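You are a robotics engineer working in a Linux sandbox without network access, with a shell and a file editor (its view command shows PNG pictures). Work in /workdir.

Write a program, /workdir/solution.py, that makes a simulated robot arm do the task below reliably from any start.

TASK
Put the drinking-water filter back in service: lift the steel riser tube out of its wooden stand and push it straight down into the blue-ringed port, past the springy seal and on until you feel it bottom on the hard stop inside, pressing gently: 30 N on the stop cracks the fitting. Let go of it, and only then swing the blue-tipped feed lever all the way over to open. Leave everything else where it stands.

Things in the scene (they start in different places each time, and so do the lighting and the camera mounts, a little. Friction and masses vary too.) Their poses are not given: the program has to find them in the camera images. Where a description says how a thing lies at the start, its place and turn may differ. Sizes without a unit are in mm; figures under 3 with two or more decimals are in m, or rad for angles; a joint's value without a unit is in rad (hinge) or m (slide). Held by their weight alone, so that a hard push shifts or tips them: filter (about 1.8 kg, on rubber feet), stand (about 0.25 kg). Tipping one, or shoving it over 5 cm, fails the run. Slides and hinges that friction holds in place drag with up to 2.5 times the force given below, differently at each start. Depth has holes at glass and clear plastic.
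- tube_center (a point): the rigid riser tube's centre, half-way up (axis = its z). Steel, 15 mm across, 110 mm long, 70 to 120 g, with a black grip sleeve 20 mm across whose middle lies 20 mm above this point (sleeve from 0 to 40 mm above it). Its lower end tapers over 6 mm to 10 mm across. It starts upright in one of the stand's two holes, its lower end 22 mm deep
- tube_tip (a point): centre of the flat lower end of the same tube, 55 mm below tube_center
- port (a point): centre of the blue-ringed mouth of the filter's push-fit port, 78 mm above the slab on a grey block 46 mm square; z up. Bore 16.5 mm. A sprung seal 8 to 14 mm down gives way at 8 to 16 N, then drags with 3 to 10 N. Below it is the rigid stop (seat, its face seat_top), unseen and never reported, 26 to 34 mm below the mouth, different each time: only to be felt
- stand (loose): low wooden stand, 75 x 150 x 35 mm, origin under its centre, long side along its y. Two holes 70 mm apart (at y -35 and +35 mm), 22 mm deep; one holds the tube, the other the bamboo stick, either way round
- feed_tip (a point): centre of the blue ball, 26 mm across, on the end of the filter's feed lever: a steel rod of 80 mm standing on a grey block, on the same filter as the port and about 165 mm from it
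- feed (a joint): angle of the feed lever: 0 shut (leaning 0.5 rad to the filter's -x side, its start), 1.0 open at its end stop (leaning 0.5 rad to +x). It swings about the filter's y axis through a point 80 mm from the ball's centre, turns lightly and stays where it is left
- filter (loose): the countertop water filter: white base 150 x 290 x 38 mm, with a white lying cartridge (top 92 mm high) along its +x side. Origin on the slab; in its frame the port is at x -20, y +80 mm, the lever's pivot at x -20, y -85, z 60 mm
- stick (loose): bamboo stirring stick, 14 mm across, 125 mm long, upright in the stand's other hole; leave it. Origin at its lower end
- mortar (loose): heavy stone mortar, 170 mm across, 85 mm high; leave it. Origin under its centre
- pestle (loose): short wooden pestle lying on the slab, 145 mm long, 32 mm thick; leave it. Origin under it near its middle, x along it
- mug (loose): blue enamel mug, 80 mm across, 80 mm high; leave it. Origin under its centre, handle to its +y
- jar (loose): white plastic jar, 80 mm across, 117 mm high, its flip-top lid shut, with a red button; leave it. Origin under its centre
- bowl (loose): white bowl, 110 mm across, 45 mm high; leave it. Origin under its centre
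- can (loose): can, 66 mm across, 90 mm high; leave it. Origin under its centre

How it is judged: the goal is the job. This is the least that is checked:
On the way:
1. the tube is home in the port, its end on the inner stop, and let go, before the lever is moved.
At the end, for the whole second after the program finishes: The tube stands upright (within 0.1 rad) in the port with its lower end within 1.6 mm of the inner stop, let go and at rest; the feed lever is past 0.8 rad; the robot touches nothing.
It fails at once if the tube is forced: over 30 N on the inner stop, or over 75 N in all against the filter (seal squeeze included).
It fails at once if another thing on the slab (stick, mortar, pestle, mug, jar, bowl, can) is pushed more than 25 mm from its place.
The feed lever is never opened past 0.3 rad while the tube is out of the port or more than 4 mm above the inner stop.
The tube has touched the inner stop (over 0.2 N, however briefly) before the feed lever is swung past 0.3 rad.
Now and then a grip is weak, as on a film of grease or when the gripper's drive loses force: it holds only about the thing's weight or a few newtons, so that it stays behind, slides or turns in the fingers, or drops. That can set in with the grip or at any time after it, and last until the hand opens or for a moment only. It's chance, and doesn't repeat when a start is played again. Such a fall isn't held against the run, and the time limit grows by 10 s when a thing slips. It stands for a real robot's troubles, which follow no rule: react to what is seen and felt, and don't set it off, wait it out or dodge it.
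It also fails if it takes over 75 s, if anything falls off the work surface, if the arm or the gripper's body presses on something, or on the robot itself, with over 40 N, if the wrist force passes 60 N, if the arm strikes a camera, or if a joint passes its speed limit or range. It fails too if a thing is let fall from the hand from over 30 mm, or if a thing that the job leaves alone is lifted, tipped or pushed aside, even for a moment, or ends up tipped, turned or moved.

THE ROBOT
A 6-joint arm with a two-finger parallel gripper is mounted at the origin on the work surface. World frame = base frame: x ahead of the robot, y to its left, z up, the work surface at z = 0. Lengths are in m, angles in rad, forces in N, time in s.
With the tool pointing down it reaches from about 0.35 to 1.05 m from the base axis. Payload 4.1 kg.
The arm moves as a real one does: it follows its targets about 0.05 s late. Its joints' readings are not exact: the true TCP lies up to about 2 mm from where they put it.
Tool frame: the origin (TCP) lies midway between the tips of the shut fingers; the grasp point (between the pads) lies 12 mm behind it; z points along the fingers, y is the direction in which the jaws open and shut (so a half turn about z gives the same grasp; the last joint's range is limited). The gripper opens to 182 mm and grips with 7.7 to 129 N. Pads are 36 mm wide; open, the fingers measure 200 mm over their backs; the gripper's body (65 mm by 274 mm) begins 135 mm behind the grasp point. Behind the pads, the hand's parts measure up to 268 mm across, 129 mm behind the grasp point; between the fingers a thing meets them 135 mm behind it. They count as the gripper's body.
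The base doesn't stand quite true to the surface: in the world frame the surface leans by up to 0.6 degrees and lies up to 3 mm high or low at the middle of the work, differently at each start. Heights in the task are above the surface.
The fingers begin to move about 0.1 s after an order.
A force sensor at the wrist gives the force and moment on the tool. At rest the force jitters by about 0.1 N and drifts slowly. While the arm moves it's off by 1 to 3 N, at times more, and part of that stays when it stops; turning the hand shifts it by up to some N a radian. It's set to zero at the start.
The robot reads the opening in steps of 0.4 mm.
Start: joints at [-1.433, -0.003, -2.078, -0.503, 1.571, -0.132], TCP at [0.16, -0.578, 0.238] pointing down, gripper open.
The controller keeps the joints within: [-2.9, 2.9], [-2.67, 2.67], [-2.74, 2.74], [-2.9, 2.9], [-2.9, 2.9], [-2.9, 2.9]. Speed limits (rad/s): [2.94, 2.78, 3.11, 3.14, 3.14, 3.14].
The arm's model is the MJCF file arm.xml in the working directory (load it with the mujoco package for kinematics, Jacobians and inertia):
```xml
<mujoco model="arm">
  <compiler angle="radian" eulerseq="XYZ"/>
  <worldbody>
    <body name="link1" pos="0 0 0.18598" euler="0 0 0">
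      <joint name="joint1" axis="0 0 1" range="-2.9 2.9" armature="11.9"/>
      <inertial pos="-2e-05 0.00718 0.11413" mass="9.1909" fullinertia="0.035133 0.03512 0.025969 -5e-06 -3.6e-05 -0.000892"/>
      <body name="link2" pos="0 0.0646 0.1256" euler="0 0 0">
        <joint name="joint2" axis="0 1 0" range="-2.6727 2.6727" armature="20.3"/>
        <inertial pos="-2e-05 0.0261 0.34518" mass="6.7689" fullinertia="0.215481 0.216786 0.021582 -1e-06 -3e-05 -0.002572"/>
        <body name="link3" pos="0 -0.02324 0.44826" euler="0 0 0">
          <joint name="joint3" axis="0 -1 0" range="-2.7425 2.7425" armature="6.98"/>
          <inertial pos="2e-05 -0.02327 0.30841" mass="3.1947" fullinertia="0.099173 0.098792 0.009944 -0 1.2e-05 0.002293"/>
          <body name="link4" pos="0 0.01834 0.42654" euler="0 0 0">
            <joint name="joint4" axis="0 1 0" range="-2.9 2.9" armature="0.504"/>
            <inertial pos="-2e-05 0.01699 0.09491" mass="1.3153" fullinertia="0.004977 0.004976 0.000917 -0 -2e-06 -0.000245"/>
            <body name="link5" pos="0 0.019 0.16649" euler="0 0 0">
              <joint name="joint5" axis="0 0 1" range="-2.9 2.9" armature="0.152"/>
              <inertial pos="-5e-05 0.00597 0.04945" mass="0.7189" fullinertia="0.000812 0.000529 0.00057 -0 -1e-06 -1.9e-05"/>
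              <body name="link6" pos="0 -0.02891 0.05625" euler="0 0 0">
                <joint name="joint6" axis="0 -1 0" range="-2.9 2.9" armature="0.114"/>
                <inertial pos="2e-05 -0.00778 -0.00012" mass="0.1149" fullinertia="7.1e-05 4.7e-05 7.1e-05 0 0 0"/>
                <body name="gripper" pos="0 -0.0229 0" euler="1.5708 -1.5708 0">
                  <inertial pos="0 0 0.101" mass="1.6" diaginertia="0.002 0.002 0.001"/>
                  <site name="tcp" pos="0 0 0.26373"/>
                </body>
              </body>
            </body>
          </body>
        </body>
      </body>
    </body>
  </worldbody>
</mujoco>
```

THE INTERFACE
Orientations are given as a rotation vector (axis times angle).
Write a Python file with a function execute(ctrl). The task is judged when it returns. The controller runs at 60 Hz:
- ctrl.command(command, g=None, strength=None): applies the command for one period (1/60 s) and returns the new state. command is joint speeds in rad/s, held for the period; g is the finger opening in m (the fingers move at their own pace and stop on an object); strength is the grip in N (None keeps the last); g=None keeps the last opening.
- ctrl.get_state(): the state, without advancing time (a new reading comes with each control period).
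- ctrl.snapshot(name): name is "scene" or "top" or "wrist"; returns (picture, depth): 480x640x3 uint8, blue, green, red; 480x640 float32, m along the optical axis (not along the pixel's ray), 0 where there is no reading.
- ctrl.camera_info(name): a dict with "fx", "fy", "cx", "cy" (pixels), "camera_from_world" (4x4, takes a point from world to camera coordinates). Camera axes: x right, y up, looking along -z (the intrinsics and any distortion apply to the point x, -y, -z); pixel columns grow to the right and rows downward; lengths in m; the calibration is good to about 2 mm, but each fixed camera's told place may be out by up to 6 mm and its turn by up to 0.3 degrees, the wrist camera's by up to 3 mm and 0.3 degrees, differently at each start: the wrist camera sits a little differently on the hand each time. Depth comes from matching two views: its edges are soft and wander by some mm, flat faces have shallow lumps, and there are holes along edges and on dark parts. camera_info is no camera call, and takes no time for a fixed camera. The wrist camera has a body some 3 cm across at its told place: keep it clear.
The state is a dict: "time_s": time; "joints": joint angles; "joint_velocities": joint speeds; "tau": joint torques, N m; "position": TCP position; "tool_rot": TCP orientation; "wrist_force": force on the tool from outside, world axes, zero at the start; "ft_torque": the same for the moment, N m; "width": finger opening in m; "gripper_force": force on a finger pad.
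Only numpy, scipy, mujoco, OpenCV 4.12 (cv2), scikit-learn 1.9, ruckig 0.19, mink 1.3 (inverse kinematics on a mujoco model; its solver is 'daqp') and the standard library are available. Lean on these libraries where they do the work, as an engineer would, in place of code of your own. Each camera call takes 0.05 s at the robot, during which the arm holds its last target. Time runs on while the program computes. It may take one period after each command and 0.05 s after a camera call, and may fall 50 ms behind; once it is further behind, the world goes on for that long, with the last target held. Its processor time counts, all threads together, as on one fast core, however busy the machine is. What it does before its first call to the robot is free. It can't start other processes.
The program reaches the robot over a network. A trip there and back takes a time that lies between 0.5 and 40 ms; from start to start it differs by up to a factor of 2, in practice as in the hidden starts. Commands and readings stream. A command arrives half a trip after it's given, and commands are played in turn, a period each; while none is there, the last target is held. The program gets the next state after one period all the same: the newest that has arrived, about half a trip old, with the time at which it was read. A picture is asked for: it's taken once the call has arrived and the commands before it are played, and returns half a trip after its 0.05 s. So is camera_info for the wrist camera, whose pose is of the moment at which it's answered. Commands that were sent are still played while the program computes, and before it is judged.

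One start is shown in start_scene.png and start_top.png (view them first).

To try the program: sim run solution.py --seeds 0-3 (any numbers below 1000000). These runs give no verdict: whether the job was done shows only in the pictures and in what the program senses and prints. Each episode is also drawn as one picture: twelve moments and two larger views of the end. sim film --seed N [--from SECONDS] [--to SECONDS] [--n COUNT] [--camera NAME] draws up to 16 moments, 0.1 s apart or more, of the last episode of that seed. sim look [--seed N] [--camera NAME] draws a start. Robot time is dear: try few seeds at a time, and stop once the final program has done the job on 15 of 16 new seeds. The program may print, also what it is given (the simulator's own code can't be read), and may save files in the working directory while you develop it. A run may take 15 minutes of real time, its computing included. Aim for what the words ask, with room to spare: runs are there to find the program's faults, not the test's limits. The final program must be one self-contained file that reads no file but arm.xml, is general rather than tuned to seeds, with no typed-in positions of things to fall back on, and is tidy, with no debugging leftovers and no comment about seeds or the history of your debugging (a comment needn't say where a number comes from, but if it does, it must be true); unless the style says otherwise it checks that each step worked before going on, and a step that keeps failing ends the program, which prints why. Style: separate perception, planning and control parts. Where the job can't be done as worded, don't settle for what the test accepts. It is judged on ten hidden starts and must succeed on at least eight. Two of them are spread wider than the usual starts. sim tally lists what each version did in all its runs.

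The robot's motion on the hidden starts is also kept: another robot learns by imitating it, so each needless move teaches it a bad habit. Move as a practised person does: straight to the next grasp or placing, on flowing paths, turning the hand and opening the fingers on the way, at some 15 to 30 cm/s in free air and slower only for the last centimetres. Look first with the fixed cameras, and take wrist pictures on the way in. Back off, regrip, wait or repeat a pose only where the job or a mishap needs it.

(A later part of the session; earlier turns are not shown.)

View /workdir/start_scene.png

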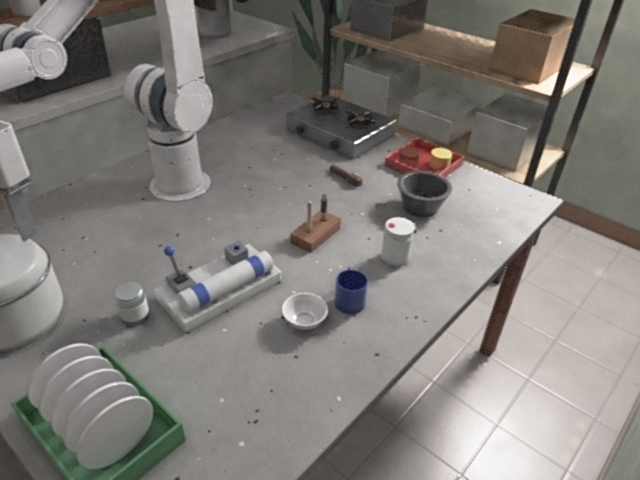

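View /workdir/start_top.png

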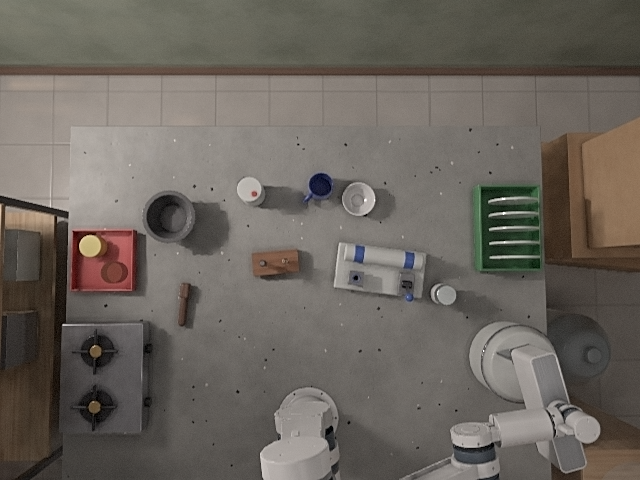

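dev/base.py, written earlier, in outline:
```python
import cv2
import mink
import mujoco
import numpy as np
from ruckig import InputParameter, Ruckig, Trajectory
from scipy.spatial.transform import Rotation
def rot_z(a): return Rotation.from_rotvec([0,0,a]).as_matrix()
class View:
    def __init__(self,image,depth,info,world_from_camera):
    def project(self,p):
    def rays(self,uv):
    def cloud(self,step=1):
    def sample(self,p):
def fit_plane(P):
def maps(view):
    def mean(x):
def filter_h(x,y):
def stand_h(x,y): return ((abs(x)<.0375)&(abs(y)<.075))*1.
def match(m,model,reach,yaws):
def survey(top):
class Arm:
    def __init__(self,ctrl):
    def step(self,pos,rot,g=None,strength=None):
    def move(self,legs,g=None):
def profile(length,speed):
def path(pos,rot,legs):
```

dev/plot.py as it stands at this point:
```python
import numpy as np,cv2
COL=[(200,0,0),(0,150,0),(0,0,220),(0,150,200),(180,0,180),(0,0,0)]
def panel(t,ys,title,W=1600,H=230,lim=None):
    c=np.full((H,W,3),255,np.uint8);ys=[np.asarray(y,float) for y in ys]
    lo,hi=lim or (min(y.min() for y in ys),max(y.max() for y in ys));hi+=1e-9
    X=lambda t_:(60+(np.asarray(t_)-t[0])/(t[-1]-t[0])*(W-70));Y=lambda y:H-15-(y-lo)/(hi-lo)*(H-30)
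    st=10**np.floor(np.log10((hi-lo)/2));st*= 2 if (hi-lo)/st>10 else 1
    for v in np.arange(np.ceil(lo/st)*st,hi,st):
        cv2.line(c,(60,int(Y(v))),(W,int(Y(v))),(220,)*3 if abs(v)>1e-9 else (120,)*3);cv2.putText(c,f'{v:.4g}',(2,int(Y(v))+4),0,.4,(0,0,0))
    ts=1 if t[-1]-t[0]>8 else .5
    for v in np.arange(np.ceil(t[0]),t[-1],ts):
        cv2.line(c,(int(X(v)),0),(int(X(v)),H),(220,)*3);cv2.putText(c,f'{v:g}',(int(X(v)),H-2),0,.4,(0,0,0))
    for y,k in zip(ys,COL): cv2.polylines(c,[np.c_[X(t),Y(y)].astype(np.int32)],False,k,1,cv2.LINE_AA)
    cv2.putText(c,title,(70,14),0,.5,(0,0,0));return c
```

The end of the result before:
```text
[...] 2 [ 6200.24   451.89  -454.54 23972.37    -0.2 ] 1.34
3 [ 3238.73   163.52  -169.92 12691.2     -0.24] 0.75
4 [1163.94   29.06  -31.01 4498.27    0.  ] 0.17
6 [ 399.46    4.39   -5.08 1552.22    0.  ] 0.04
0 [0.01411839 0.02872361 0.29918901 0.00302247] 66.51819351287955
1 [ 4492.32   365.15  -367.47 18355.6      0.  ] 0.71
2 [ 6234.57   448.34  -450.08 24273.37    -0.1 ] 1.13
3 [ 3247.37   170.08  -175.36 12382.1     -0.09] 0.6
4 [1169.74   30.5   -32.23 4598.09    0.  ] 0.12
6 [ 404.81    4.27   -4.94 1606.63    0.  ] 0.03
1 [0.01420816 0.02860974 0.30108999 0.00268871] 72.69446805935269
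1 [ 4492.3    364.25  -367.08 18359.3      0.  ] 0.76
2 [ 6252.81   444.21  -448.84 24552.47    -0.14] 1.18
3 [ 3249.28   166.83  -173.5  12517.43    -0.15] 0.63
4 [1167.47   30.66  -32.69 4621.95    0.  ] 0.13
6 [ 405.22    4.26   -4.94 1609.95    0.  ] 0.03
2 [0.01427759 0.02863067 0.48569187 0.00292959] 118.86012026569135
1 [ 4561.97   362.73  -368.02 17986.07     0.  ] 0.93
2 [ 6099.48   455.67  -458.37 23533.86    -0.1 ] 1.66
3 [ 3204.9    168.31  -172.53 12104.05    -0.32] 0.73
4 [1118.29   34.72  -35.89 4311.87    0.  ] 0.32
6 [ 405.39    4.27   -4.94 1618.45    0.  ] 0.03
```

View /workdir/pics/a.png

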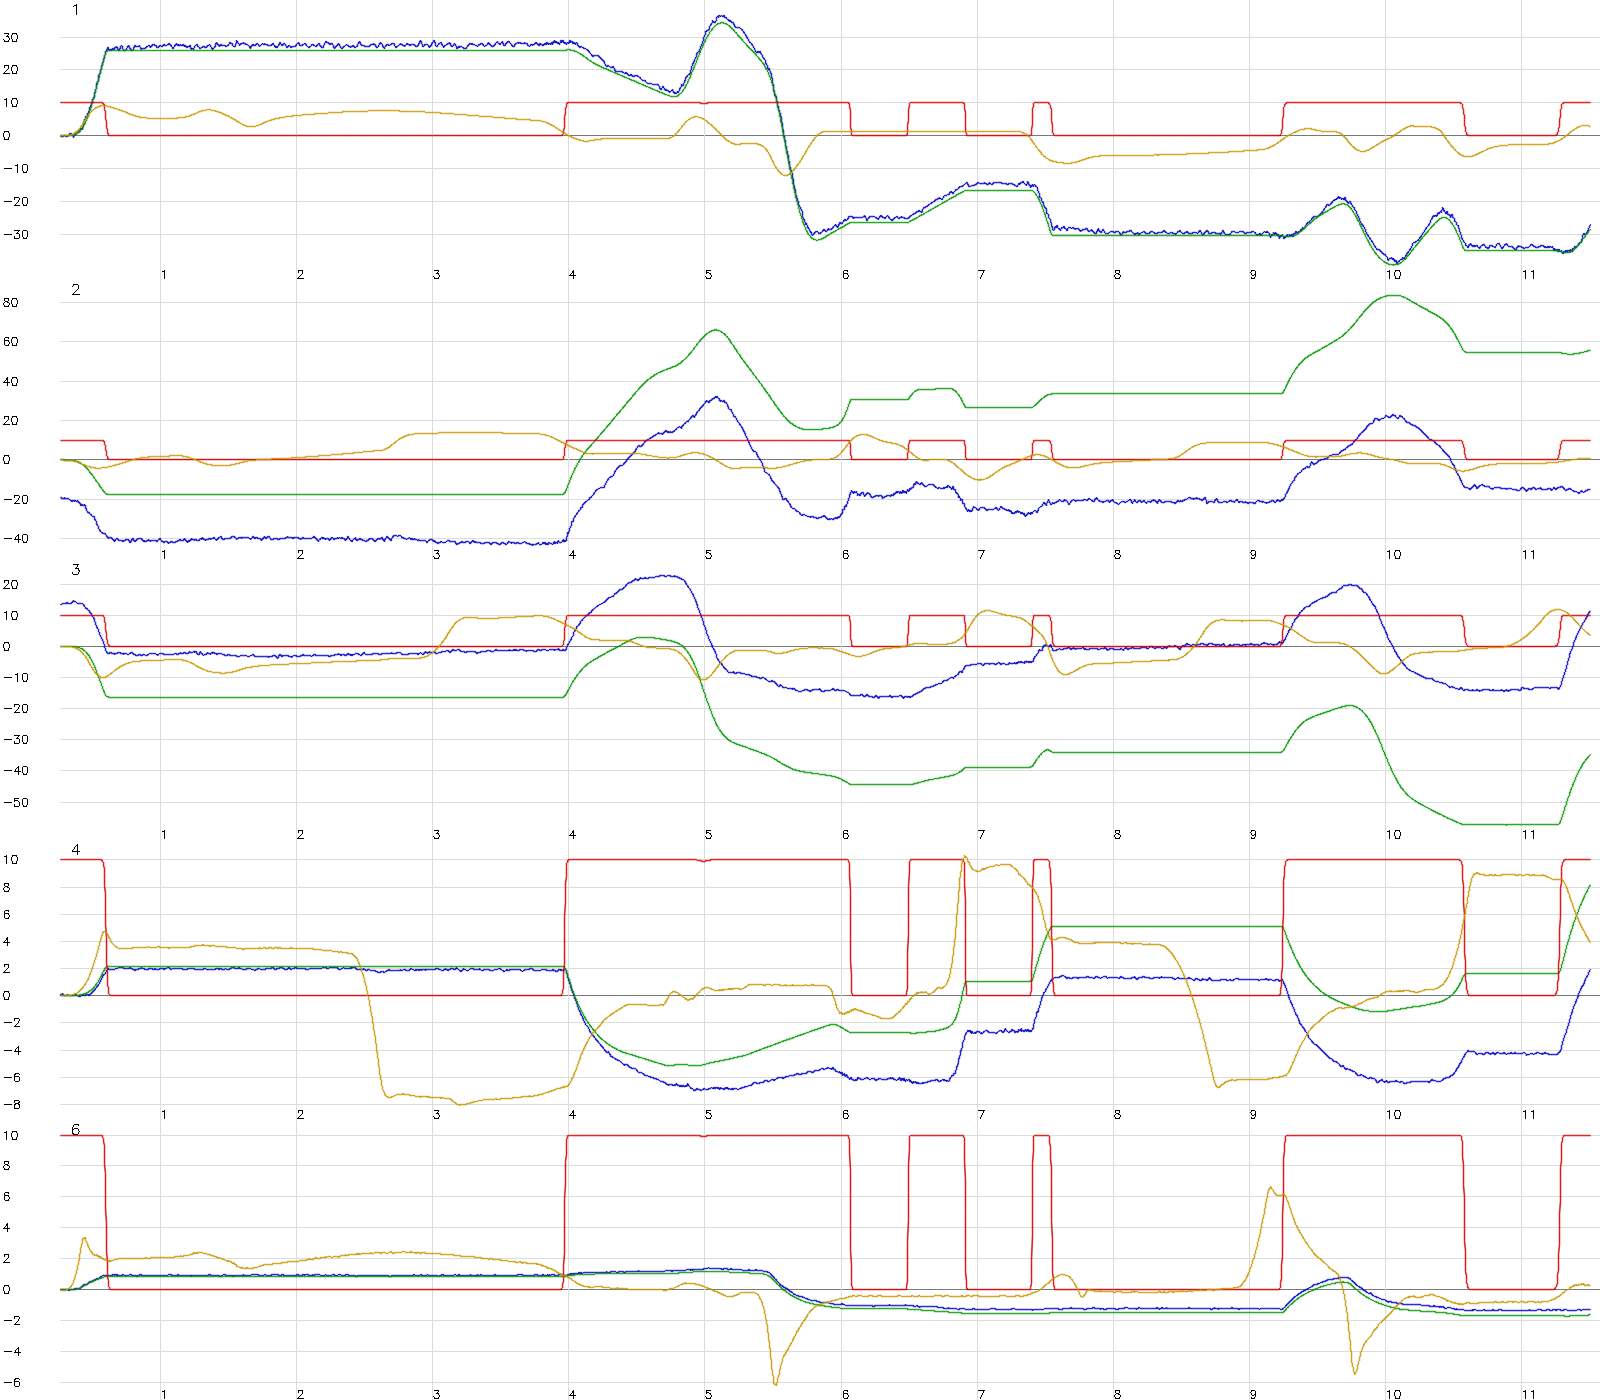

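```bash
cd /workdir; cat > dev/fake.py <<'E'
import numpy as np,mujoco
from collections import deque
from scipy.spatial.transform import Rotation
KP=np.array([4500,6300,3260,1160,500,400.]);KD=np.array([360,450,170,30,6,4.3]);FC=np.array([30,23.2,18.6,5.8,2,1.2]);B=np.array([40,36.5,18.7,2.6,1,.5])
class Fake:
    def __init__(s,delay=1):
        s.m=mujoco.MjModel.from_xml_path('arm.xml');s.d=mujoco.MjData(s.m)
        s.q=np.array([-1.433,-.003,-2.078,-.503,1.571,-.132]);s.v=np.zeros(6);s.tg=s.q.copy();s.r=s.q.copy();s.I=np.array([0,-14,11,0,0,0.]);s.t=0;s.Q=deque([np.zeros(6)]*delay);s.tau=s.I.copy()
    def get_state(s):
        s.d.qpos[:]=s.q;s.d.qvel[:]=0;mujoco.mj_forward(s.m,s.d)
        return dict(time_s=s.t,joints=s.q.copy(),joint_velocities=s.v.copy(),tau=s.tau+s.d.qfrc_bias,position=s.d.site_xpos[0].copy(),tool_rot=Rotation.from_matrix(s.d.site_xmat[0].reshape(3,3)).as_rotvec(),wrist_force=np.zeros(3),width=.1)
    def command(s,v,g=None,strength=None):
        s.Q.append(np.array(v));v=s.Q.popleft();h=1/600
        s.get_state();M=np.zeros((6,6))
        for k in range(6): r=np.zeros(6);mujoco.mj_mulM(s.m,s.d,r,np.eye(6)[k]);M[k]=r
        W=np.linalg.inv(M)
        for _ in range(10):
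            s.tg+=v*h;rv=(s.tg-s.r)/.029;s.r+=rv*h;e=s.r-s.q
            if abs(rv).max()<.3:s.I+=4*KP*e*h
            s.tau=KP*e+KD*(rv-s.v)+s.I
            w=s.v+h*W@(s.tau-B*s.v);f=np.zeros(6);lim=FC*(1+.2*np.exp(-(s.v/.005)**2))*h
            for _ in range(4):
                for k in range(6):
                    n=np.clip(f[k]-w[k]/W[k,k],-lim[k],lim[k]);w+=W[k]*(n-f[k]);f[k]=n
            s.v=w;s.q+=w*h
        s.t+=1/60
        return s.get_state()
E
cat > dev/t2.py <<'E'
import sys;sys.path.insert(0,'dev')
from base import *;from fake import *;from plot import *
class Arm2(Arm):
    def setup(s,on,inertia):
        s.on=on;s.inertia=inertia;s.s=np.zeros(6);s.D=np.zeros(6);s.vp=np.zeros(6)
        d=s.cfg.data;mujoco.mj_forward(s.model,d);s.I=s.state['tau']-d.qfrc_bias;s.s=s.I/FC
    def step(s,pos,rot,g=None,strength=None):
        s.pos,s.rot=pos,rot
        s.task.set_target(mink.SE3.from_rotation_and_translation(mink.SO3.from_matrix(rot),pos))
        v=mink.solve_ik(s.cfg,[s.task],DT,'daqp',damping=1e-6,limits=s.limits);s.cfg.integrate_inplace(v,DT)
        s.s=np.clip(s.s+v*DT/.0003,-1,1)
        t=FC*s.s+B*v+s.inertia*np.array([17,25,9.5,1,.3,.12])*(v-s.vp)/DT;s.vp=v
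        dv=(t-s.I-KP*s.D)/(KD+KP*DT)*s.on;s.D+=dv*DT
        if abs(v+dv).max()<.3:s.I+=4*KP*s.D*DT
        s.state=s.ctrl.command(v+dv);s.log.append(dict(s.state,cmd=pos.copy(),u=v+dv))
P=[]
for on,ine in((0,0),(1,0),(1,1)):
    a=Arm2(Fake());a.setup(on,ine);r=down(-1.3);h=np.array([.42,.3,0]);p=np.array([.55,-.15,0])
    hold=lambda n:[a.step(a.pos,a.rot) for _ in range(n)]
    a.move([(np.array([.36,-.4,.26]),a.rot,.28,.1),(h+[0,0,.17],r,.28,0)]);hold(8)
    a.move([(h+[0.008,-.008,.076],r,.15,0)]);hold(25)
    a.move([(h+[.008,-.008,.11],r,.08,.008),(h+[0.008,-.008,.2],r,.25,.05),(p+[0,.035,.17],r,.28,0)]);hold(8)
    a.move([(p+[-.008,0,.15],r,.1,.003),(p+[-.008,0,.11],r,.015,0)]);hold(30)
    t=np.array([l['time_s'] for l in a.log]);c=np.array([l['cmd'] for l in a.log]);x=np.array([l['position'] for l in a.log])
    e=x-np.stack([np.interp(t-.0457,t,c[:,k]) for k in range(3)],1)
    P.append(panel(t,list(e.T*1000)+[c[:,2]*20],f'{on} {ine}',lim=(-6,6),H=330))
P.append(panel(t,np.array([l['u'] for l in a.log]).T,'u',H=330))
cv2.imwrite('pics/a.png',np.vstack(P))
import pickle,glob
ims=[]
for f in sorted(glob.glob('data/e1*')):
    o=pickle.load(open(f,'rb'))
    im,d,info,s,_=o['shots']['p1'];V=View(im,d,info,np.linalg.inv(info['camera_from_world']))
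    Pp,C=V.cloud();m=(np.linalg.norm(Pp[:,:2]-o['port'][:2],axis=1)<.03)&(C[:,0].astype(int)-C[:,2]>25);c=Pp[m].mean(0);print(c,o['port'])
    rr=np.linalg.norm(Pp[:,:2]-c[:2],axis=1);print([round(float(np.median(Pp[(rr>a)&(rr<a+.002)&(Pp[:,2]>.03),2]))*1000,1) for a in np.arange(0,.026,.002)])
    g=np.linspace(-.03,.03,481);G=c+np.stack(list(np.meshgrid(g,g))+[np.zeros((481,481))],-1);ims.append(V.sample(G).astype(np.uint8))
cv2.imwrite('pics/b.png',np.hstack(ims))
E
python dev/t2.py
```

View /workdir/pics/a.png

View /workdir/pics/b.png

```text
[ 0.49494372 -0.18286778  0.08264908] [ 0.50009318 -0.18646867  0.07620197]
[354.7, 354.6, 356.0, 356.9, 358.8, 358.9, 357.4, 357.4, 356.9, 357.2, 356.0, 356.8, 356.5]
[ 0.55114867 -0.11434689  0.08024405] [ 0.54121803 -0.10302763  0.08040039]
[51.8, 51.8, 55.6, 69.9, 78.8, 80.3, 80.6, 80.3, 358.0, 358.1, 360.9, 362.4, 364.2]
```

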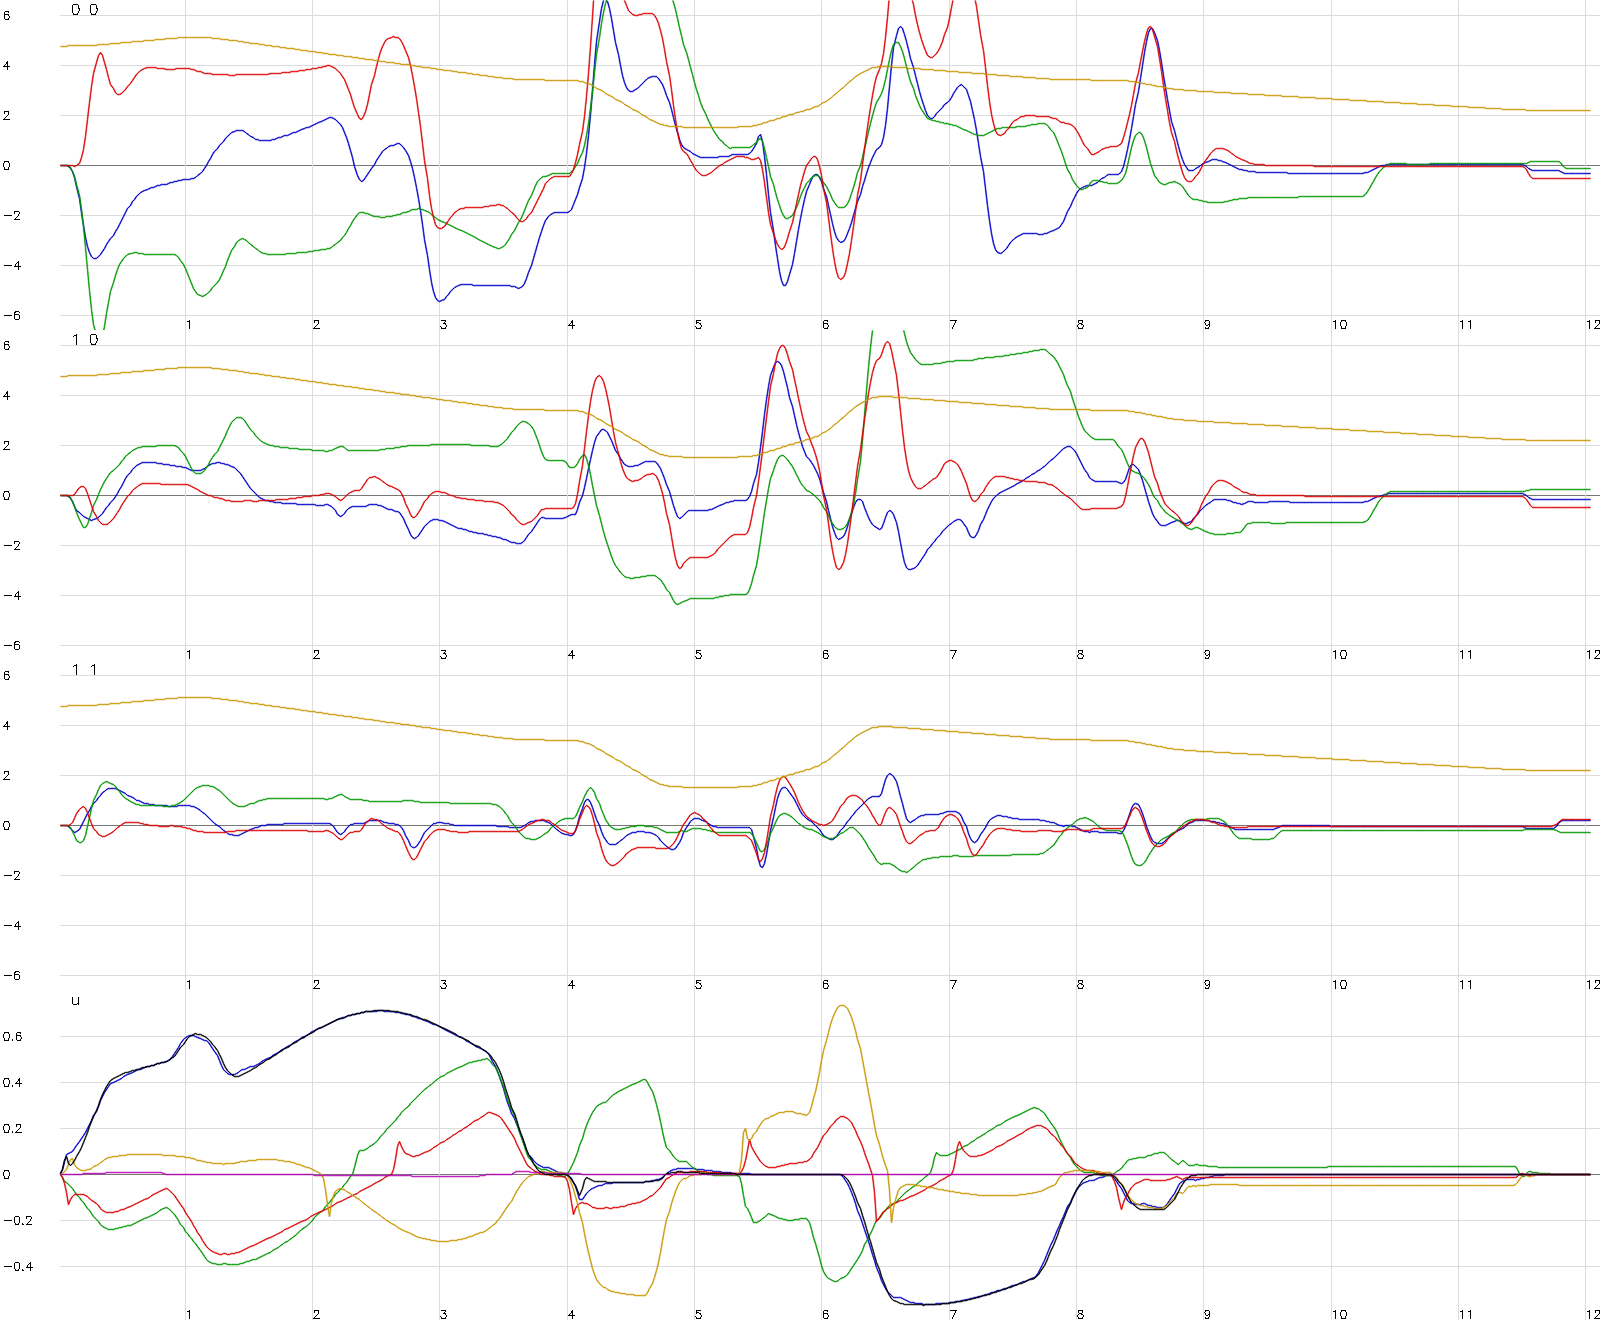

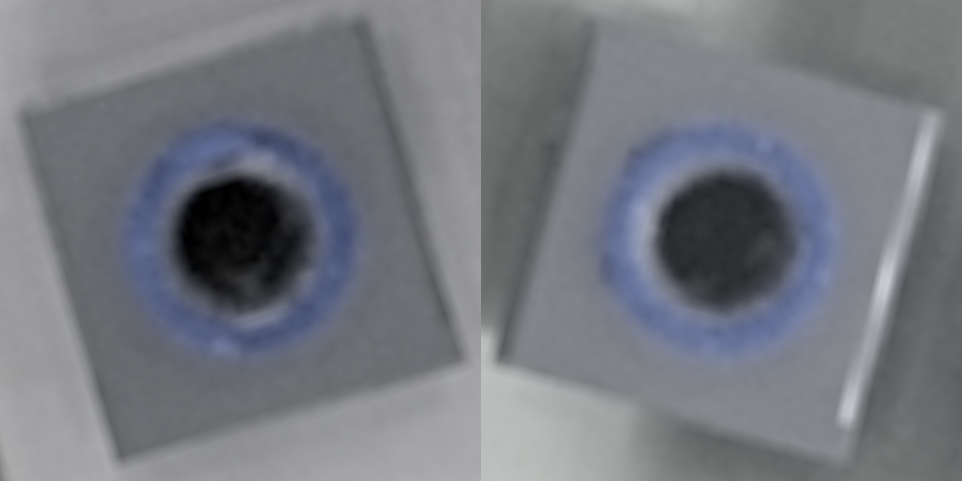

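```bash
cd /workdir; cat > solution.py <<'E'
"""Seat the riser tube in the filter's port by feel, then open the feed lever."""
from dataclasses import dataclass

import cv2
import mink
import mujoco
import numpy as np
from ruckig import InputParameter, Ruckig, Trajectory
from scipy.optimize import least_squares
from scipy.spatial.transform import Rotation

cv2.setNumThreads(1)

DT = 1 / 60
UP = np.array([0.0, 0.0, 1.0])

TUBE_LENGTH, TUBE_RADIUS = 0.110, 0.0075
SLEEVE_RADIUS, SLEEVE_SPAN = 0.010, (0.015, 0.055)
HOLE_FLOOR, HOLE_OFFSET, STICK_TOP = 0.013, 0.035, 0.138
PORT = np.array([-0.020, 0.080, 0.078])
PIVOT = np.array([-0.020, -0.085, 0.060])
LEVER_LENGTH, BALL_RADIUS = 0.080, 0.013
RING_RADII = (0.0105, 0.0145)


class Failure(Exception):
    pass


def unit(v):
    return v / np.linalg.norm(v)


def turn_z(angle):
    return Rotation.from_rotvec(angle * UP).as_matrix()


def basis(axis):
    """Two unit vectors square to the axis and to each other."""
    a = unit(np.cross(axis, np.eye(3)[np.argmin(np.abs(axis))]))
    return np.array([a, np.cross(axis, a)])


@dataclass
class Pose:
    pos: np.ndarray
    rot: np.ndarray

    def to_world(self, p):
        return np.asarray(p) @ self.rot.T + self.pos

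    def to_local(self, p):
        return (np.asarray(p) - self.pos) @ self.rot


@dataclass
class Tube:
    top: np.ndarray
    axis: np.ndarray

    def at(self, below_top):
        return self.top - np.multiply.outer(below_top, self.axis)

    @property
    def tip(self):
        return self.at(TUBE_LENGTH)

    def to_world(self, frame):
        return Tube(frame.to_world(self.top), frame.rot @ self.axis)

    def to_local(self, frame):
        return Tube(frame.to_local(self.top), self.axis @ frame.rot)


def ball_in_filter(angle):
    return PIVOT + LEVER_LENGTH * np.array([np.sin(angle - 0.5), 0.0, np.cos(angle - 0.5)])


# Perception
class View:
    def __init__(self, image, depth, info, camera):
        self.image, self.depth, self.camera = image, depth, camera
        self.focal = np.array([info["fx"], -info["fy"]])
        self.centre = np.array([info["cx"], info["cy"]])

    def project(self, points):
        p = self.camera.to_local(points)
        return self.centre + self.focal * p[..., :2] / -p[..., 2:]

    def cloud(self, around=None, reach=0.0):
        """World points and their colours: all, or those seen within reach of a point."""
        u0, v0, u1, v1 = 0, 0, None, None
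        if around is not None:
            half = 1.3 * self.focal[0] * reach / -self.camera.to_local(around)[2]
            pixel = self.project(around)
            u0, v0, u1, v1 = np.maximum(np.r_[pixel - half, pixel + half], 0).astype(int)
        v, u = np.nonzero(self.depth[v0:v1, u0:u1])
        v, u = v + v0, u + u0
        rays = np.c_[(np.c_[u, v] - self.centre) / self.focal, -np.ones(len(u))]
        return self.camera.to_world(rays * self.depth[v, u, None]), self.image[v, u].astype(np.float32)

    def colours(self, points):
        """Colours seen at a grid of world points."""
        pixels = self.project(points).astype(np.float32)
        flat = pixels.reshape(-1, pixels.shape[-2], 2)
        return cv2.remap(self.image, flat, None, cv2.INTER_LINEAR).reshape(points.shape).astype(np.float32)


def warmth(bgr):
    """Positive for wood, negative for blue, near zero for greys."""
    return (bgr[..., 2] - bgr[..., 0]) / (bgr.sum(-1) + 30)


def square_grid(reach, step):
    ticks = np.arange(-round(reach / step), round(reach / step) + 1) * step
    return np.stack(np.meshgrid(ticks, ticks, indexing="ij"), -1)


class SlabMap:
    CELL = 0.005
    ORIGIN = np.array([0.0, -0.7])
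    SHAPE = (220, 280)

    def __init__(self, view):
        points, colours = view.cloud()
        self.plane = self._fit_plane(points[::7])
        heights = points[:, 2] - self.level(points)
        cells = np.floor((points[:, :2] - self.ORIGIN) / self.CELL).astype(int)
        keep = (cells >= 0).all(1) & (cells < self.SHAPE).all(1) & (np.abs(heights - 0.11) < 0.14)
        index = np.ravel_multi_index(cells[keep].T, self.SHAPE)
        self.height = self._average(index, heights[keep])
        self.warmth = self._average(index, warmth(colours[keep]))

    @staticmethod
    def _fit_plane(points):
        p = points[(np.abs(points - [0.55, 0, 0]) < [0.35, 0.5, 0.03]).all(1)]
        for _ in range(3):
            design = np.c_[p[:, :2], np.ones(len(p))]
            plane = np.linalg.lstsq(design, p[:, 2], rcond=None)[0]
            error = design @ plane - p[:, 2]
            p = p[np.abs(error) < 2.5 * error.std()]
        return plane

    def _average(self, index, values):
        total, count = (np.bincount(index, w, np.prod(self.SHAPE)).reshape(self.SHAPE).astype(np.float32)
                        for w in (values, None))
        nearby = cv2.blur(total, (5, 5)) / np.maximum(cv2.blur(count, (5, 5)), 1e-3)
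        return np.where(count > 0, total / np.maximum(count, 1), nearby)

    def level(self, points):
        return points[..., :2] @ self.plane[:2] + self.plane[2]

    def match(self, layer, shape, reach, yaws):
        """The pose at which shape(x, y) best fits a map layer, and its correlation there."""
        def best(area, corner, stride, angles):
            grid = square_grid(reach, stride * self.CELL)
            fits = []
            for yaw in angles:
                x, y = np.moveaxis(grid @ turn_z(yaw)[:2, :2], -1, 0)
                template = cv2.blur(shape(x, y).astype(np.float32), (3, 3))
                _, score, _, (j, i) = cv2.minMaxLoc(cv2.matchTemplate(area, template, cv2.TM_CCOEFF_NORMED))
                fits.append((score, yaw, corner + stride * (np.array([i, j]) + len(grid) // 2)))
            return max(fits, key=lambda fit: fit[0])

        _, yaw, cell = best(cv2.blur(layer, (3, 3))[::2, ::2], 0, 2, yaws)
        half = round(reach / self.CELL) + 4
        corner = np.maximum(cell - half, 0)
        area = layer[corner[0]:cell[0] + half + 1, corner[1]:cell[1] + half + 1]
        score, yaw, cell = best(area, corner, 1, yaw + np.linspace(-0.16, 0.16, 9))
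        xy = self.ORIGIN + (cell + 0.5) * self.CELL
        return Pose(np.r_[xy, self.level(xy)], turn_z(yaw)), score

    def tallest_along(self, a, b, margin):
        mask = np.zeros(self.SHAPE, np.uint8)
        ends = [tuple(((p[:2] - self.ORIGIN) / self.CELL).astype(int)[::-1].tolist()) for p in (a, b)]
        cv2.line(mask, *ends, 1, round(2 * margin / self.CELL))
        return self.height[mask > 0].max(initial=0.0)


def filter_heights(x, y):
    boxes = [(0.055, 0.0, 0.026, 0.125, 0.085), (*PORT[:2], 0.023, 0.023, PORT[2]),
             (*PIVOT[:2], 0.033, 0.025, 0.062), (0.0125, 0.0, 0.075, 0.145, 0.038)]
    return np.select([(abs(x - cx) < hx) & (abs(y - cy) < hy) for cx, cy, hx, hy, _ in boxes],
                     [box[-1] for box in boxes])


def stand_outline(x, y):
    return (abs(x) < 0.0375) & (abs(y) < 0.075)


def find_blue(view, guess, radii, reach, step):
    """Centre of a level blue ring or disc at the guess's height, or None."""
    kernel = square_grid(radii[1] + 0.005, step)
    r = np.linalg.norm(kernel, axis=-1)
    template = np.clip(np.minimum(r - radii[0], radii[1] - r) / 0.002 + 0.5, 0, 1).astype(np.float32)
    offsets = square_grid(reach + kernel.max(), step)
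    grid = guess + offsets @ np.eye(3)[:2]
    blue = np.maximum(view.colours(grid) @ np.float32([1, 0, -1]), 0)
    _, score, _, (j, i) = cv2.minMaxLoc(cv2.matchTemplate(blue, template, cv2.TM_CCOEFF_NORMED))
    return grid[i + len(kernel) // 2, j + len(kernel) // 2] if score > 0.4 else None


def filter_through(port, ball):
    """The filter's pose from its port and the ball of its shut lever."""
    seen, known = ball - port, ball_in_filter(0.0) - PORT
    rot = turn_z(np.arctan2(seen[1], seen[0]) - np.arctan2(known[1], known[0]))
    return Pose(port - rot @ PORT, rot)


def find_filter(view, slab):
    rough, score = slab.match(np.clip(slab.height, 0, 0.09), filter_heights, 0.17, np.arange(-np.pi, np.pi, 0.14))
    port = find_blue(view, rough.to_world(PORT), RING_RADII, 0.02, 0.001)
    ball = find_blue(view, rough.to_world(ball_in_filter(0.0)), (-1.0, BALL_RADIUS), 0.03, 0.001)
    print('filter score', score, port is None, ball is None)
    if score < 0.5:
        raise Failure("the filter is not in sight")
    return rough if port is None or ball is None else filter_through(port, ball)


def find_holes(view, slab):
    """The stand's two holes at slab level, the one with the greyer rod (the tube) first."""
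    wood = np.clip((slab.warmth - np.median(slab.warmth)) / 0.12, 0, 1) * (np.abs(slab.height - 0.035) < 0.018)
    stand, score = slab.match(wood.astype(np.float32), stand_outline, 0.1, np.arange(0, np.pi, 0.14))
    print('stand score', score)
    if score < 0.5:
        raise Failure("the stand is not in sight")
    column = square_grid(0.008, 0.002)[None] @ np.eye(3)[:2] + np.linspace(0.07, 0.123, 6)[:, None, None, None] * UP
    holes = stand.to_world([[0, -HOLE_OFFSET, 0], [0, HOLE_OFFSET, 0]])
    return sorted(holes, key=lambda hole: np.percentile(warmth(view.colours(hole + column)), 20))


def jaw_offset(view, hand, opening):
    """How far off the hand's mid-plane the wrist camera sees the middle of the open jaws."""
    p = hand.to_local(view.cloud(hand.pos, opening)[0])
    faces = [p[(np.abs(p - [0, side * opening / 2, -0.04]) < [0.012, 0.008, 0.028]).all(1), 1] for side in (-1, 1)]
    return np.mean([np.median(face) for face in faces]) if min(map(len, faces)) > 100 else 0.0


def edge_fit(view, tube, reach):
    """Shift the tube sideways until the rims of its top and its sleeve lie on picture edges."""
    across = basis(tube.axis)
    angles = np.linspace(0, 2 * np.pi, 32, endpoint=False)
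    spokes = np.c_[np.cos(angles), np.sin(angles)] @ across
    shifts = square_grid(reach, 0.00025).reshape(-1, 2) @ across
    score = 0.0
    for below, radius in ((0.0, TUBE_RADIUS), (SLEEVE_SPAN[0], SLEEVE_RADIUS)):
        inner, outer = (view.colours(tube.at(below) + shifts[:, None] + (radius + gap) * spokes)
                        for gap in (-0.0007, 0.0007))
        score = score + np.sqrt(np.linalg.norm(outer - inner, axis=-1)).mean(1)
    return Tube(tube.top + shifts[np.argmax(score)], tube.axis)


def find_tube_top(view, guess, reach, along):
    """The tube, from its flat top seen near the guess, or None."""
    points, colours = view.cloud(guess.top, reach + along / 2)
    height = (points - guess.top) @ guess.axis
    near = (np.linalg.norm(points - guess.at(-height), axis=1) < reach) & (np.abs(height) < along)
    if near.sum() < 60:
        return None
    top = np.sort(height[near])[-40]
    face = near & (np.abs(height - top) < 0.003)
    if face.sum() < 60 or np.median(warmth(colours[face])) > 0.08:
        return None
    centre = points[face].mean(0)
    centre += (np.median(height[face]) - (centre - guess.top) @ guess.axis) * guess.axis
    return edge_fit(view, Tube(centre, guess.axis), 0.002)


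def find_port(view, guess):
    """Centre of the port's mouth in a wrist picture, or None."""
    port = find_blue(view, guess, RING_RADII, 0.025, 0.001)
    if port is None:
        return None
    points, _ = view.cloud(port, 0.025)
    r = np.linalg.norm((points - port)[:, :2], axis=1)
    face = points[(r > 0.012) & (r < 0.019) & (np.abs(points[:, 2] - port[2]) < 0.02), 2]
    if len(face) < 50:
        return None
    sight = port - view.camera.pos
    return find_blue(view, port + sight * (np.median(face) - port[2]) / sight[2], RING_RADII, 0.003, 0.0002)


def find_ball(view, guess):
    """Centre of the lever's ball in a wrist picture, or None."""
    points, colours = view.cloud(guess, 0.06)
    ball = points[(warmth(colours) < -0.08) & (np.abs(points - guess) < [0.06, 0.06, 0.025]).all(1)]
    if len(ball) < 100:
        return None
    start = np.median(ball, axis=0)
    start += 0.7 * BALL_RADIUS * unit(start - view.camera.pos)
    return least_squares(lambda c: np.linalg.norm(ball - c, axis=1) - BALL_RADIUS, start,
                         loss="cauchy", f_scale=0.0005, max_nfev=12).x


# Planning
FAST, STEADY = 0.28, 0.15
GRIP_BELOW_TOP = 0.044
OPENING, GRIP_FORCE = 0.056, 60.0


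@dataclass
class Leg:
    goal: Pose
    speed: float = FAST
    blend: float = 0.0


def progress(length, speed):
    """Share of a jerk-limited move that is done after each period."""
    move, trajectory = InputParameter(1), Trajectory(1)
    accel = min(0.8, 5 * speed)
    move.target_position, move.max_velocity = [length], [speed]
    move.max_acceleration, move.max_jerk = [accel], [6 * accel]
    Ruckig(1).calculate(move, trajectory)
    times = np.minimum(np.arange(1, trajectory.duration / DT + 1) * DT, trajectory.duration)
    return np.array([trajectory.at_time(t)[0][0] for t in times]) / length


def plan_path(start, legs):
    """One pose per period. Each leg sets off when the one before has only its blend left to go."""
    parts, begin, last = [], 0, start
    for leg in legs:
        shift = leg.goal.pos - last.pos
        turn = Rotation.from_matrix(leg.goal.rot @ last.rot.T).as_rotvec()
        length = max(np.linalg.norm(shift), 0.22 * np.linalg.norm(turn), 1e-5)
        done = progress(length, leg.speed)
        parts.append((begin, done, shift, turn))
        begin, last = begin + np.count_nonzero((1 - done) * length > leg.blend), leg.goal
    count = max(begin + len(done) for begin, done, _, _ in parts)
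    pos, rot = start.pos, Rotation.from_matrix(start.rot)
    for begin, done, shift, turn in parts:
        share = np.pad(done, (begin, count - begin - len(done)), constant_values=(0, 1))[:, None]
        pos, rot = pos + share * shift, Rotation.from_rotvec(share * turn) * rot
    return [Pose(p, r) for p, r in zip(pos, rot.as_matrix())]


def hand_down(jaw_direction, current):
    """The hand pointing down with its jaws along a direction, whichever way round is nearer."""
    y = unit(jaw_direction * [1, 1, 0])
    y = y if y @ current[:, 1] >= 0 else -y
    return np.c_[np.cross(y, -UP), y, -UP]


def reach_legs(start, goal):
    """Keep height at first and stay clear of the arm's own base."""
    line = np.linspace(start.pos, goal.pos, 21)
    radii = np.linalg.norm(line[:, :2], axis=1)
    k = np.clip(np.argmin(radii), 7, 13)
    via = line[k] * max(1.0, 0.41 / radii[k])
    via[2] = max(start.pos[2], goal.pos[2])
    turn = Rotation.from_matrix(goal.rot @ start.rot.T).as_rotvec()
    rot = Rotation.from_rotvec(turn * k / 20).as_matrix() @ start.rot
    return [Leg(Pose(via, rot), blend=0.07), Leg(goal)]


def distance_to_segment(point, a, b):
    return np.linalg.norm((np.linspace(a, b, 60) - point)[:, :2], axis=1).min()


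# Control
class Arm:
    KP = np.array([4500, 6300, 3260, 1160, 500, 400.0])
    KD = np.array([360, 450, 170, 30, 6, 4.3])
    DRY_FRICTION = np.array([30, 23.2, 18.6, 5.8, 1.5, 1.2])
    VISCOUS_FRICTION = np.array([40, 36.5, 18.7, 2.6, 0.7, 0.5])
    INTEGRAL_RATE, INTEGRAL_BELOW = 4.0, 0.3

    def __init__(self, model, ctrl):
        self.ctrl, self.model = ctrl, model
        self.state = ctrl.get_state()
        self.config = mink.Configuration(model, self.state["joints"])
        self.task = mink.FrameTask("tcp", "site", position_cost=1.0, orientation_cost=0.5)
        self.limits = [mink.ConfigurationLimit(model, min_distance_from_limits=0.03),
                       mink.VelocityLimit(model, {f"joint{i}": 2.0 for i in range(1, 7)})]
        self.target = self.pose
        self.opening, self.strength = None, GRIP_FORCE
        self.dynamics = mujoco.MjData(model)
        self.dynamics.qpos = self.config.q
        mujoco.mj_forward(model, self.dynamics)
        self.integral = self.state["tau"] - self.dynamics.qfrc_bias
        self.sliding = np.clip(self.integral / self.DRY_FRICTION, -1, 1)
        self.lead, self.speeds = np.zeros(6), np.zeros(6)
        self.last_step = self.state["time_s"]
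        self.wrist_info = ctrl.camera_info("wrist")
        told = self._camera_pose(self.wrist_info)
        self.mount = Pose(self.pose.to_local(told.pos), self.pose.rot.T @ told.rot)

    @property
    def pose(self):
        return Pose(np.array(self.state["position"]), Rotation.from_rotvec(self.state["tool_rot"]).as_matrix())

    @property
    def force(self):
        return np.array(self.state["wrist_force"])

    @property
    def width(self):
        return self.state["width"]

    @staticmethod
    def _camera_pose(info):
        matrix = np.linalg.inv(info["camera_from_world"])
        return Pose(matrix[:3, 3], matrix[:3, :3])

    def look(self, name="wrist"):
        image, depth = self.ctrl.snapshot(name)
        self.state = self.ctrl.get_state()
        if name != "wrist":
            info = self.ctrl.camera_info(name)
            return View(image, depth, info, self._camera_pose(info))
        hand = self.pose
        return View(image, depth, self.wrist_info, Pose(hand.to_world(self.mount.pos), hand.rot @ self.mount.rot))

    def _with_lead(self, speeds):
        idle = self.ctrl.get_state()["time_s"] - self.last_step
        self.integral += self.INTEGRAL_RATE * self.KP * self.lead * min(idle, 0.25)
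        self.sliding = np.clip(self.sliding + speeds * DT / 0.0003, -1, 1)
        inertial = np.zeros(6)
        self.dynamics.qpos = self.config.q
        mujoco.mj_forward(self.model, self.dynamics)
        mujoco.mj_mulM(self.model, self.dynamics, inertial, np.clip((speeds - self.speeds) / DT, -4, 4))
        torque = self.DRY_FRICTION * self.sliding + self.VISCOUS_FRICTION * speeds + inertial
        extra = (torque - self.integral - self.KP * self.lead) / (self.KD + self.KP * DT)
        self.lead, self.speeds = self.lead + extra * DT, speeds
        if np.abs(speeds + extra).max() < self.INTEGRAL_BELOW:
            self.integral += self.INTEGRAL_RATE * self.KP * self.lead * DT
        return speeds + extra

    def step(self, target):
        self.target = target
        self.task.set_target(mink.SE3.from_rotation_and_translation(mink.SO3.from_matrix(target.rot), target.pos))
        speeds = mink.solve_ik(self.config, [self.task], DT, "daqp", damping=1e-6, limits=self.limits)
        self.config.integrate_inplace(speeds, DT)
        self.state = self.ctrl.command(self._with_lead(speeds), self.opening, self.strength)
        self.last_step = self.state["time_s"]

    def follow(self, path, end_speed=0.0):
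        steps = np.linalg.norm(np.diff([p.pos for p in path], axis=0, prepend=[self.target.pos]), axis=1) / DT
        count = np.flatnonzero(steps >= min(end_speed, steps.max()))[-1] + 1
        for pose in path[:count]:
            self.step(pose)

    def move(self, *legs, end_speed=0.0):
        self.follow(plan_path(self.target, legs), end_speed)

    def hold(self, seconds, until=lambda: False):
        for _ in range(round(seconds / DT)):
            if until():
                return True
            self.step(self.target)
        return False

    def close(self):
        self.opening = 0.0
        self.hold(0.15)
        widths = []

        def settled():
            widths.append(self.width)
            return len(widths) > 4 and widths[-5] - widths[-1] < 0.0005
        self.hold(1.0, settled)


def push_home(arm, port, held, zero):
    speed, drag = 0.018, []
    for _ in range(round(8 / DT)):
        depth = port[2] - arm.pose.to_world(held.tip)[2]
        force = arm.force - zero
        if 0.019 < depth < 0.023:
            drag.append(force[2])
        limit = np.median(drag) + 7 if depth >= 0.023 else 22.0
        if force[2] > limit or depth > 0.038:
            break
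        wanted = np.interp(depth, [0.019, 0.023], [0.018, 0.006])
        wanted = min(wanted, 0.002 + 0.0015 * (22 - force[2]))
        speed += 0.3 * (wanted - speed)
        side = force * [1, 1, 0]
        give = side * 0.0006 * max(0.0, 1 - 1.5 / max(np.linalg.norm(side), 1e-6))
        arm.step(Pose(arm.target.pos + (give - speed * UP) * DT, arm.target.rot))
    print('push', depth, force, limit)
    rest = Pose(np.r_[arm.target.pos[:2], arm.pose.pos[2] - 0.0003], arm.target.rot)
    for pos in np.linspace(arm.target.pos, rest.pos, 6)[1:]:
        arm.step(Pose(pos, rest.rot))
    return depth


def execute(ctrl):
    model = mujoco.MjModel.from_xml_path("arm.xml")
    arm = Arm(model, ctrl)
    top = arm.look("top")
    off = jaw_offset(arm.look(), arm.pose, arm.width)
    arm.mount.pos[1] -= off
    slab = SlabMap(top)
    filt = find_filter(top, slab)
    hole, stick = find_holes(top, slab)
    rot = hand_down(filt.rot[:, 0], arm.target.rot)
    guess = Tube(hole + (HOLE_FLOOR + TUBE_LENGTH) * UP, UP)
    arm.opening = OPENING
    arm.move(*reach_legs(arm.target, Pose(guess.top + 0.04 * UP, rot)))
    tube = find_tube_top(arm.look(), guess, 0.028, 0.025)
    print('off', off, 'tube', tube.top, tube.top - guess.top)
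    stick = stick + tube.top - guess.top
    arm.move(Leg(Pose(tube.top + 0.005 * UP, rot), STEADY, 0.03), Leg(Pose(tube.at(GRIP_BELOW_TOP), rot), STEADY))
    arm.close()
    held = tube.to_local(arm.pose)
    print('width', arm.width, arm.state['gripper_force'], held)
    port = filt.to_world(PORT)
    hang = TUBE_LENGTH - GRIP_BELOW_TOP
    view = Pose(port + (hang + 0.028) * UP - 0.035 * rot[:, 0], rot)
    start = arm.target.pos
    z = view.pos[2]
    if distance_to_segment(stick, start, view.pos) < 0.05:
        z = stick[2] + STICK_TOP + hang + 0.02
    arm.move(Leg(Pose(start + 0.026 * UP, rot), 0.06, 0.008), Leg(Pose(np.r_[start[:2], z], rot), FAST, 0.04), Leg(view))
    picture = arm.look()
    zero = arm.force
    seen = find_tube_top(picture, held.to_world(arm.pose), 0.009, 0.02)
    print('seen', seen and seen.to_local(arm.pose))
    if seen:
        held = Tube(seen.to_local(arm.pose).top, held.axis)
    p = find_port(picture, port)
    print('port', p, p - port)
    port = p
    filt = Pose(port - filt.rot @ PORT, filt.rot)
    tip = rot @ held.tip
    arm.move(Leg(Pose(port + 0.016 * UP - tip, rot), 0.1, 0.015), Leg(Pose(port + 0.002 * UP - tip, rot), 0.04), end_speed=0.018)
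    push_home(arm, port, held, zero)
    seen = find_tube_top(arm.look(), held.to_world(arm.pose), 0.009, 0.02)
    print('seen', seen and (seen.to_local(arm.pose), seen.tip - port))
    arm.opening = OPENING
    arm.hold(0.6, lambda: arm.width > 0.036)
    push = filt.rot[:, 0]

    def pad_at(angle, gap=0.0):
        return Pose(filt.to_world(ball_in_filter(angle)) + (OPENING / 2 - BALL_RADIUS - gap) * push - 0.008 * UP, rot)
    arm.move(Leg(pad_at(0, 0.011)))
    guess = filt.to_world(ball_in_filter(0))
    ball = find_ball(arm.look(), guess)
    zero = arm.force
    print('ball', ball, (ball - guess) @ filt.rot)
    filt = Pose(filt.pos + ball - guess, filt.rot)
    arm.move(Leg(pad_at(0.45), 0.1, 0.013), Leg(pad_at(0.93), 0.1), end_speed=0.012)
    for angle in np.arange(0.925, 1.08, 0.012 * DT / 0.07):
        arm.step(pad_at(angle))
        if -(arm.force - zero) @ push > 2.5:
            break
    print('lever', angle, arm.force - zero)
    arm.move(Leg(Pose(arm.target.pos - 0.008 * push, rot), 0.1, 0.005), Leg(Pose(arm.target.pos - 0.008 * push + 0.045 * UP, rot), STEADY))
    ball = find_ball(arm.look(), filt.to_world(ball_in_filter(1)))
    b = filt.to_local(ball) - PIVOT
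    print('end', b, np.arctan2(b[0], b[2]) + 0.5)
E
cat > dev/rec.py <<'E'


_execute = execute
def execute(ctrl):
    import pickle, time, traceback
    log, shots = [], []
    _step, _look = Arm.step, Arm.look
    def step(self, target):
        _step(self, target); log.append(dict(self.state, cmd=target.pos.copy(), g=self.opening, q=self.config.q.copy()))
    def look(self, name="wrist"):
        v = _look(self, name)
        shots.append(dict(name=name, image=v.image, depth=v.depth, info=dict(fx=v.focal[0], fy=-v.focal[1], cx=v.centre[0], cy=v.centre[1]),
                          cam=(v.camera.pos.copy(), v.camera.rot.copy()), hand=(self.pose.pos, self.pose.rot), state=dict(self.state)))
        return v
    Arm.step, Arm.look = step, look
    try:
        _execute(ctrl)
    except Exception:
        print(traceback.format_exc())
    finally:
        Arm.step, Arm.look = _step, _look
        name = f'/workdir/data/r{time.time_ns()//10**6%10**9}.pkl'
        print('saved', name)
        pickle.dump(dict(log=log, shots=shots), open(name, 'wb'))
E
cat > dev/t3.py <<'E'
import sys,pickle,glob,time;sys.path.insert(0,'.')
from solution import *
np.set_printoptions(precision=4,suppress=True)
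def V(im,d,info,*a): return View(im,d,info,Arm._camera_pose(info))
for f in sorted(glob.glob('data/g*')):
    o=pickle.load(open(f,'rb'));top=V(*o['top']);t=time.process_time()
    slab=SlabMap(top);t1=time.process_time();F=find_filter(top,slab);H=find_holes(top,slab);s=o['state']
    print(round(t1-t,3),round(time.process_time()-t1,3),F.pos,np.arctan2(F.rot[1,0],F.rot[0,0]),H[0],jaw_offset(V(*o['wrist']),Pose(s['position'],Rotation.from_rotvec(s['tool_rot']).as_matrix()),s['width']))
for f in sorted(glob.glob('data/e1*')):
    o=pickle.load(open(f,'rb'));S=o['shots']
    for k in ('h1','h2','h3','h4'):
        t=time.process_time();r=find_tube_top(V(*S[k]),Tube(o['hole']+.123*UP,UP),.028 if k!='h4' else .02,.025);print(k,r and r.top,round(time.process_time()-t,3))
    for k in ('p1','p2'):
        t=time.process_time();print(k,find_port(V(*S[k]),o['port']),round(time.process_time()-t,3))
    for k in ('p2','b1'):
        t=time.process_time();print(k,find_ball(V(*S[k]),o['ball']),round(time.process_time()-t,3))
E
OMP_NUM_THREADS=1 python dev/t3.py
```

```text
filter score 0.9693106412887573 False False
stand score 0.0
Traceback (most recent call last):
  File "/workdir/dev/t3.py", line 7, in <module>
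    slab=SlabMap(top);t1=time.process_time();F=find_filter(top,slab);H=find_holes(top,slab);s=o['state']
                                                                       ~~~~~~~~~~^^^^^^^^^^
  File "/workdir/solution.py", line 226, in find_holes
    raise Failure("the stand is not in sight")
solution.Failure: the stand is not in sight
```

```bash
cd /workdir; python - <<'E'
s=open('solution.py').read()
s=s.replace('''                _, score, _, (j, i) = cv2.minMaxLoc(cv2.matchTemplate(area, template, cv2.TM_CCOEFF_NORMED))
                fits.append((score, yaw,''','''                _, peak, _, (j, i) = cv2.minMaxLoc(cv2.matchTemplate(area, template, cv2.TM_CCOEFF))
                fits.append((peak / template.var() / template.size, peak / template.std(), yaw,''').replace('''            return max(fits, key=lambda fit: fit[0])''','''            return max(fits, key=lambda fit: fit[1])''').replace("_, yaw, cell = best(cv2","_, _, yaw, cell = best(cv2").replace("score, yaw, cell = best(area","score, _, yaw, cell = best(area")
open('solution.py','w').write(s)
E
OMP_NUM_THREADS=1 python dev/t3.py
```

```text
filter score 0.9555348 False False
stand score 0.8640097
0.062 0.036 [ 0.4958 -0.2646 -0.0018] -0.2855067316765696 [0.4177 0.3364 0.0017] 0.000746890190045639
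filter score 0.947275 False False
stand score 0.904051
0.06 0.033 [ 0.6018 -0.0995  0.0018] -0.24954966826175284 [0.4081 0.287  0.0036] 0.00046879829326097744
filter score 0.9433478 False False
stand score 0.89522904
0.053 0.032 [ 0.5848 -0.1798  0.0025] 0.27666711992907733 [0.3972 0.2239 0.0066] -0.002269442212194245
filter score 0.9644574 False False
stand score 0.7453424
0.056 0.031 [ 0.5019 -0.2158 -0.0056] 0.048507918057618005 [ 0.4666  0.1213 -0.0062] -0.0001688531822659073
filter score 0.9475256 False False
stand score 0.72937715
0.049 0.031 [ 0.6533 -0.1456  0.0055] -0.24739672410000657 [0.4663 0.2015 0.0064] -0.00020509082349375735
filter score 0.8877901 False False
stand score 0.759297
0.054 0.037 [ 0.6254 -0.1612  0.0013] -0.12632068892139506 [0.3505 0.31   0.0056] 0.0007749305596398692
filter score 0.9526851 False False
stand score 0.79291856
0.064 0.038 [ 0.5689 -0.1051  0.0017] -0.07164596222329478 [0.6329 0.206  0.0015] 0.0005005936257027263
filter score 0.98780346 False False
stand score 0.71511173
0.054 0.032 [ 0.5563 -0.2285 -0.0004] -0.16384922789008446 [0.4972 0.2689 0.0032] -0.0006605498297097626
h1 [0.4089 0.3297 0.1293] 0.005
h2 [0.4086 0.3291 0.1286] 0.004
h3 [0.4088 0.3299 0.1292] 0.005
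h4 [0.4082 0.3296 0.1293] 0.005
p1 [ 0.4951 -0.1828  0.0823] 0.011
p2 [ 0.4943 -0.1822  0.0819] 0.007
p2 [ 0.4116 -0.3305  0.1335] 0.008
b1 [ 0.4104 -0.3294  0.1335] 0.007
h1 [0.4094 0.2171 0.1256] 0.005
h2 [0.4085 0.2167 0.1248] 0.004
h3 [0.4083 0.2168 0.1246] 0.004
h4 [0.4085 0.2175 0.1255] 0.004
p1 [ 0.551  -0.1144  0.0802] 0.007
p2 [ 0.5506 -0.1141  0.0799] 0.006
p2 [ 0.5599 -0.2844  0.133 ] 0.007
b1 [ 0.5578 -0.2833  0.1314] 0.005
```

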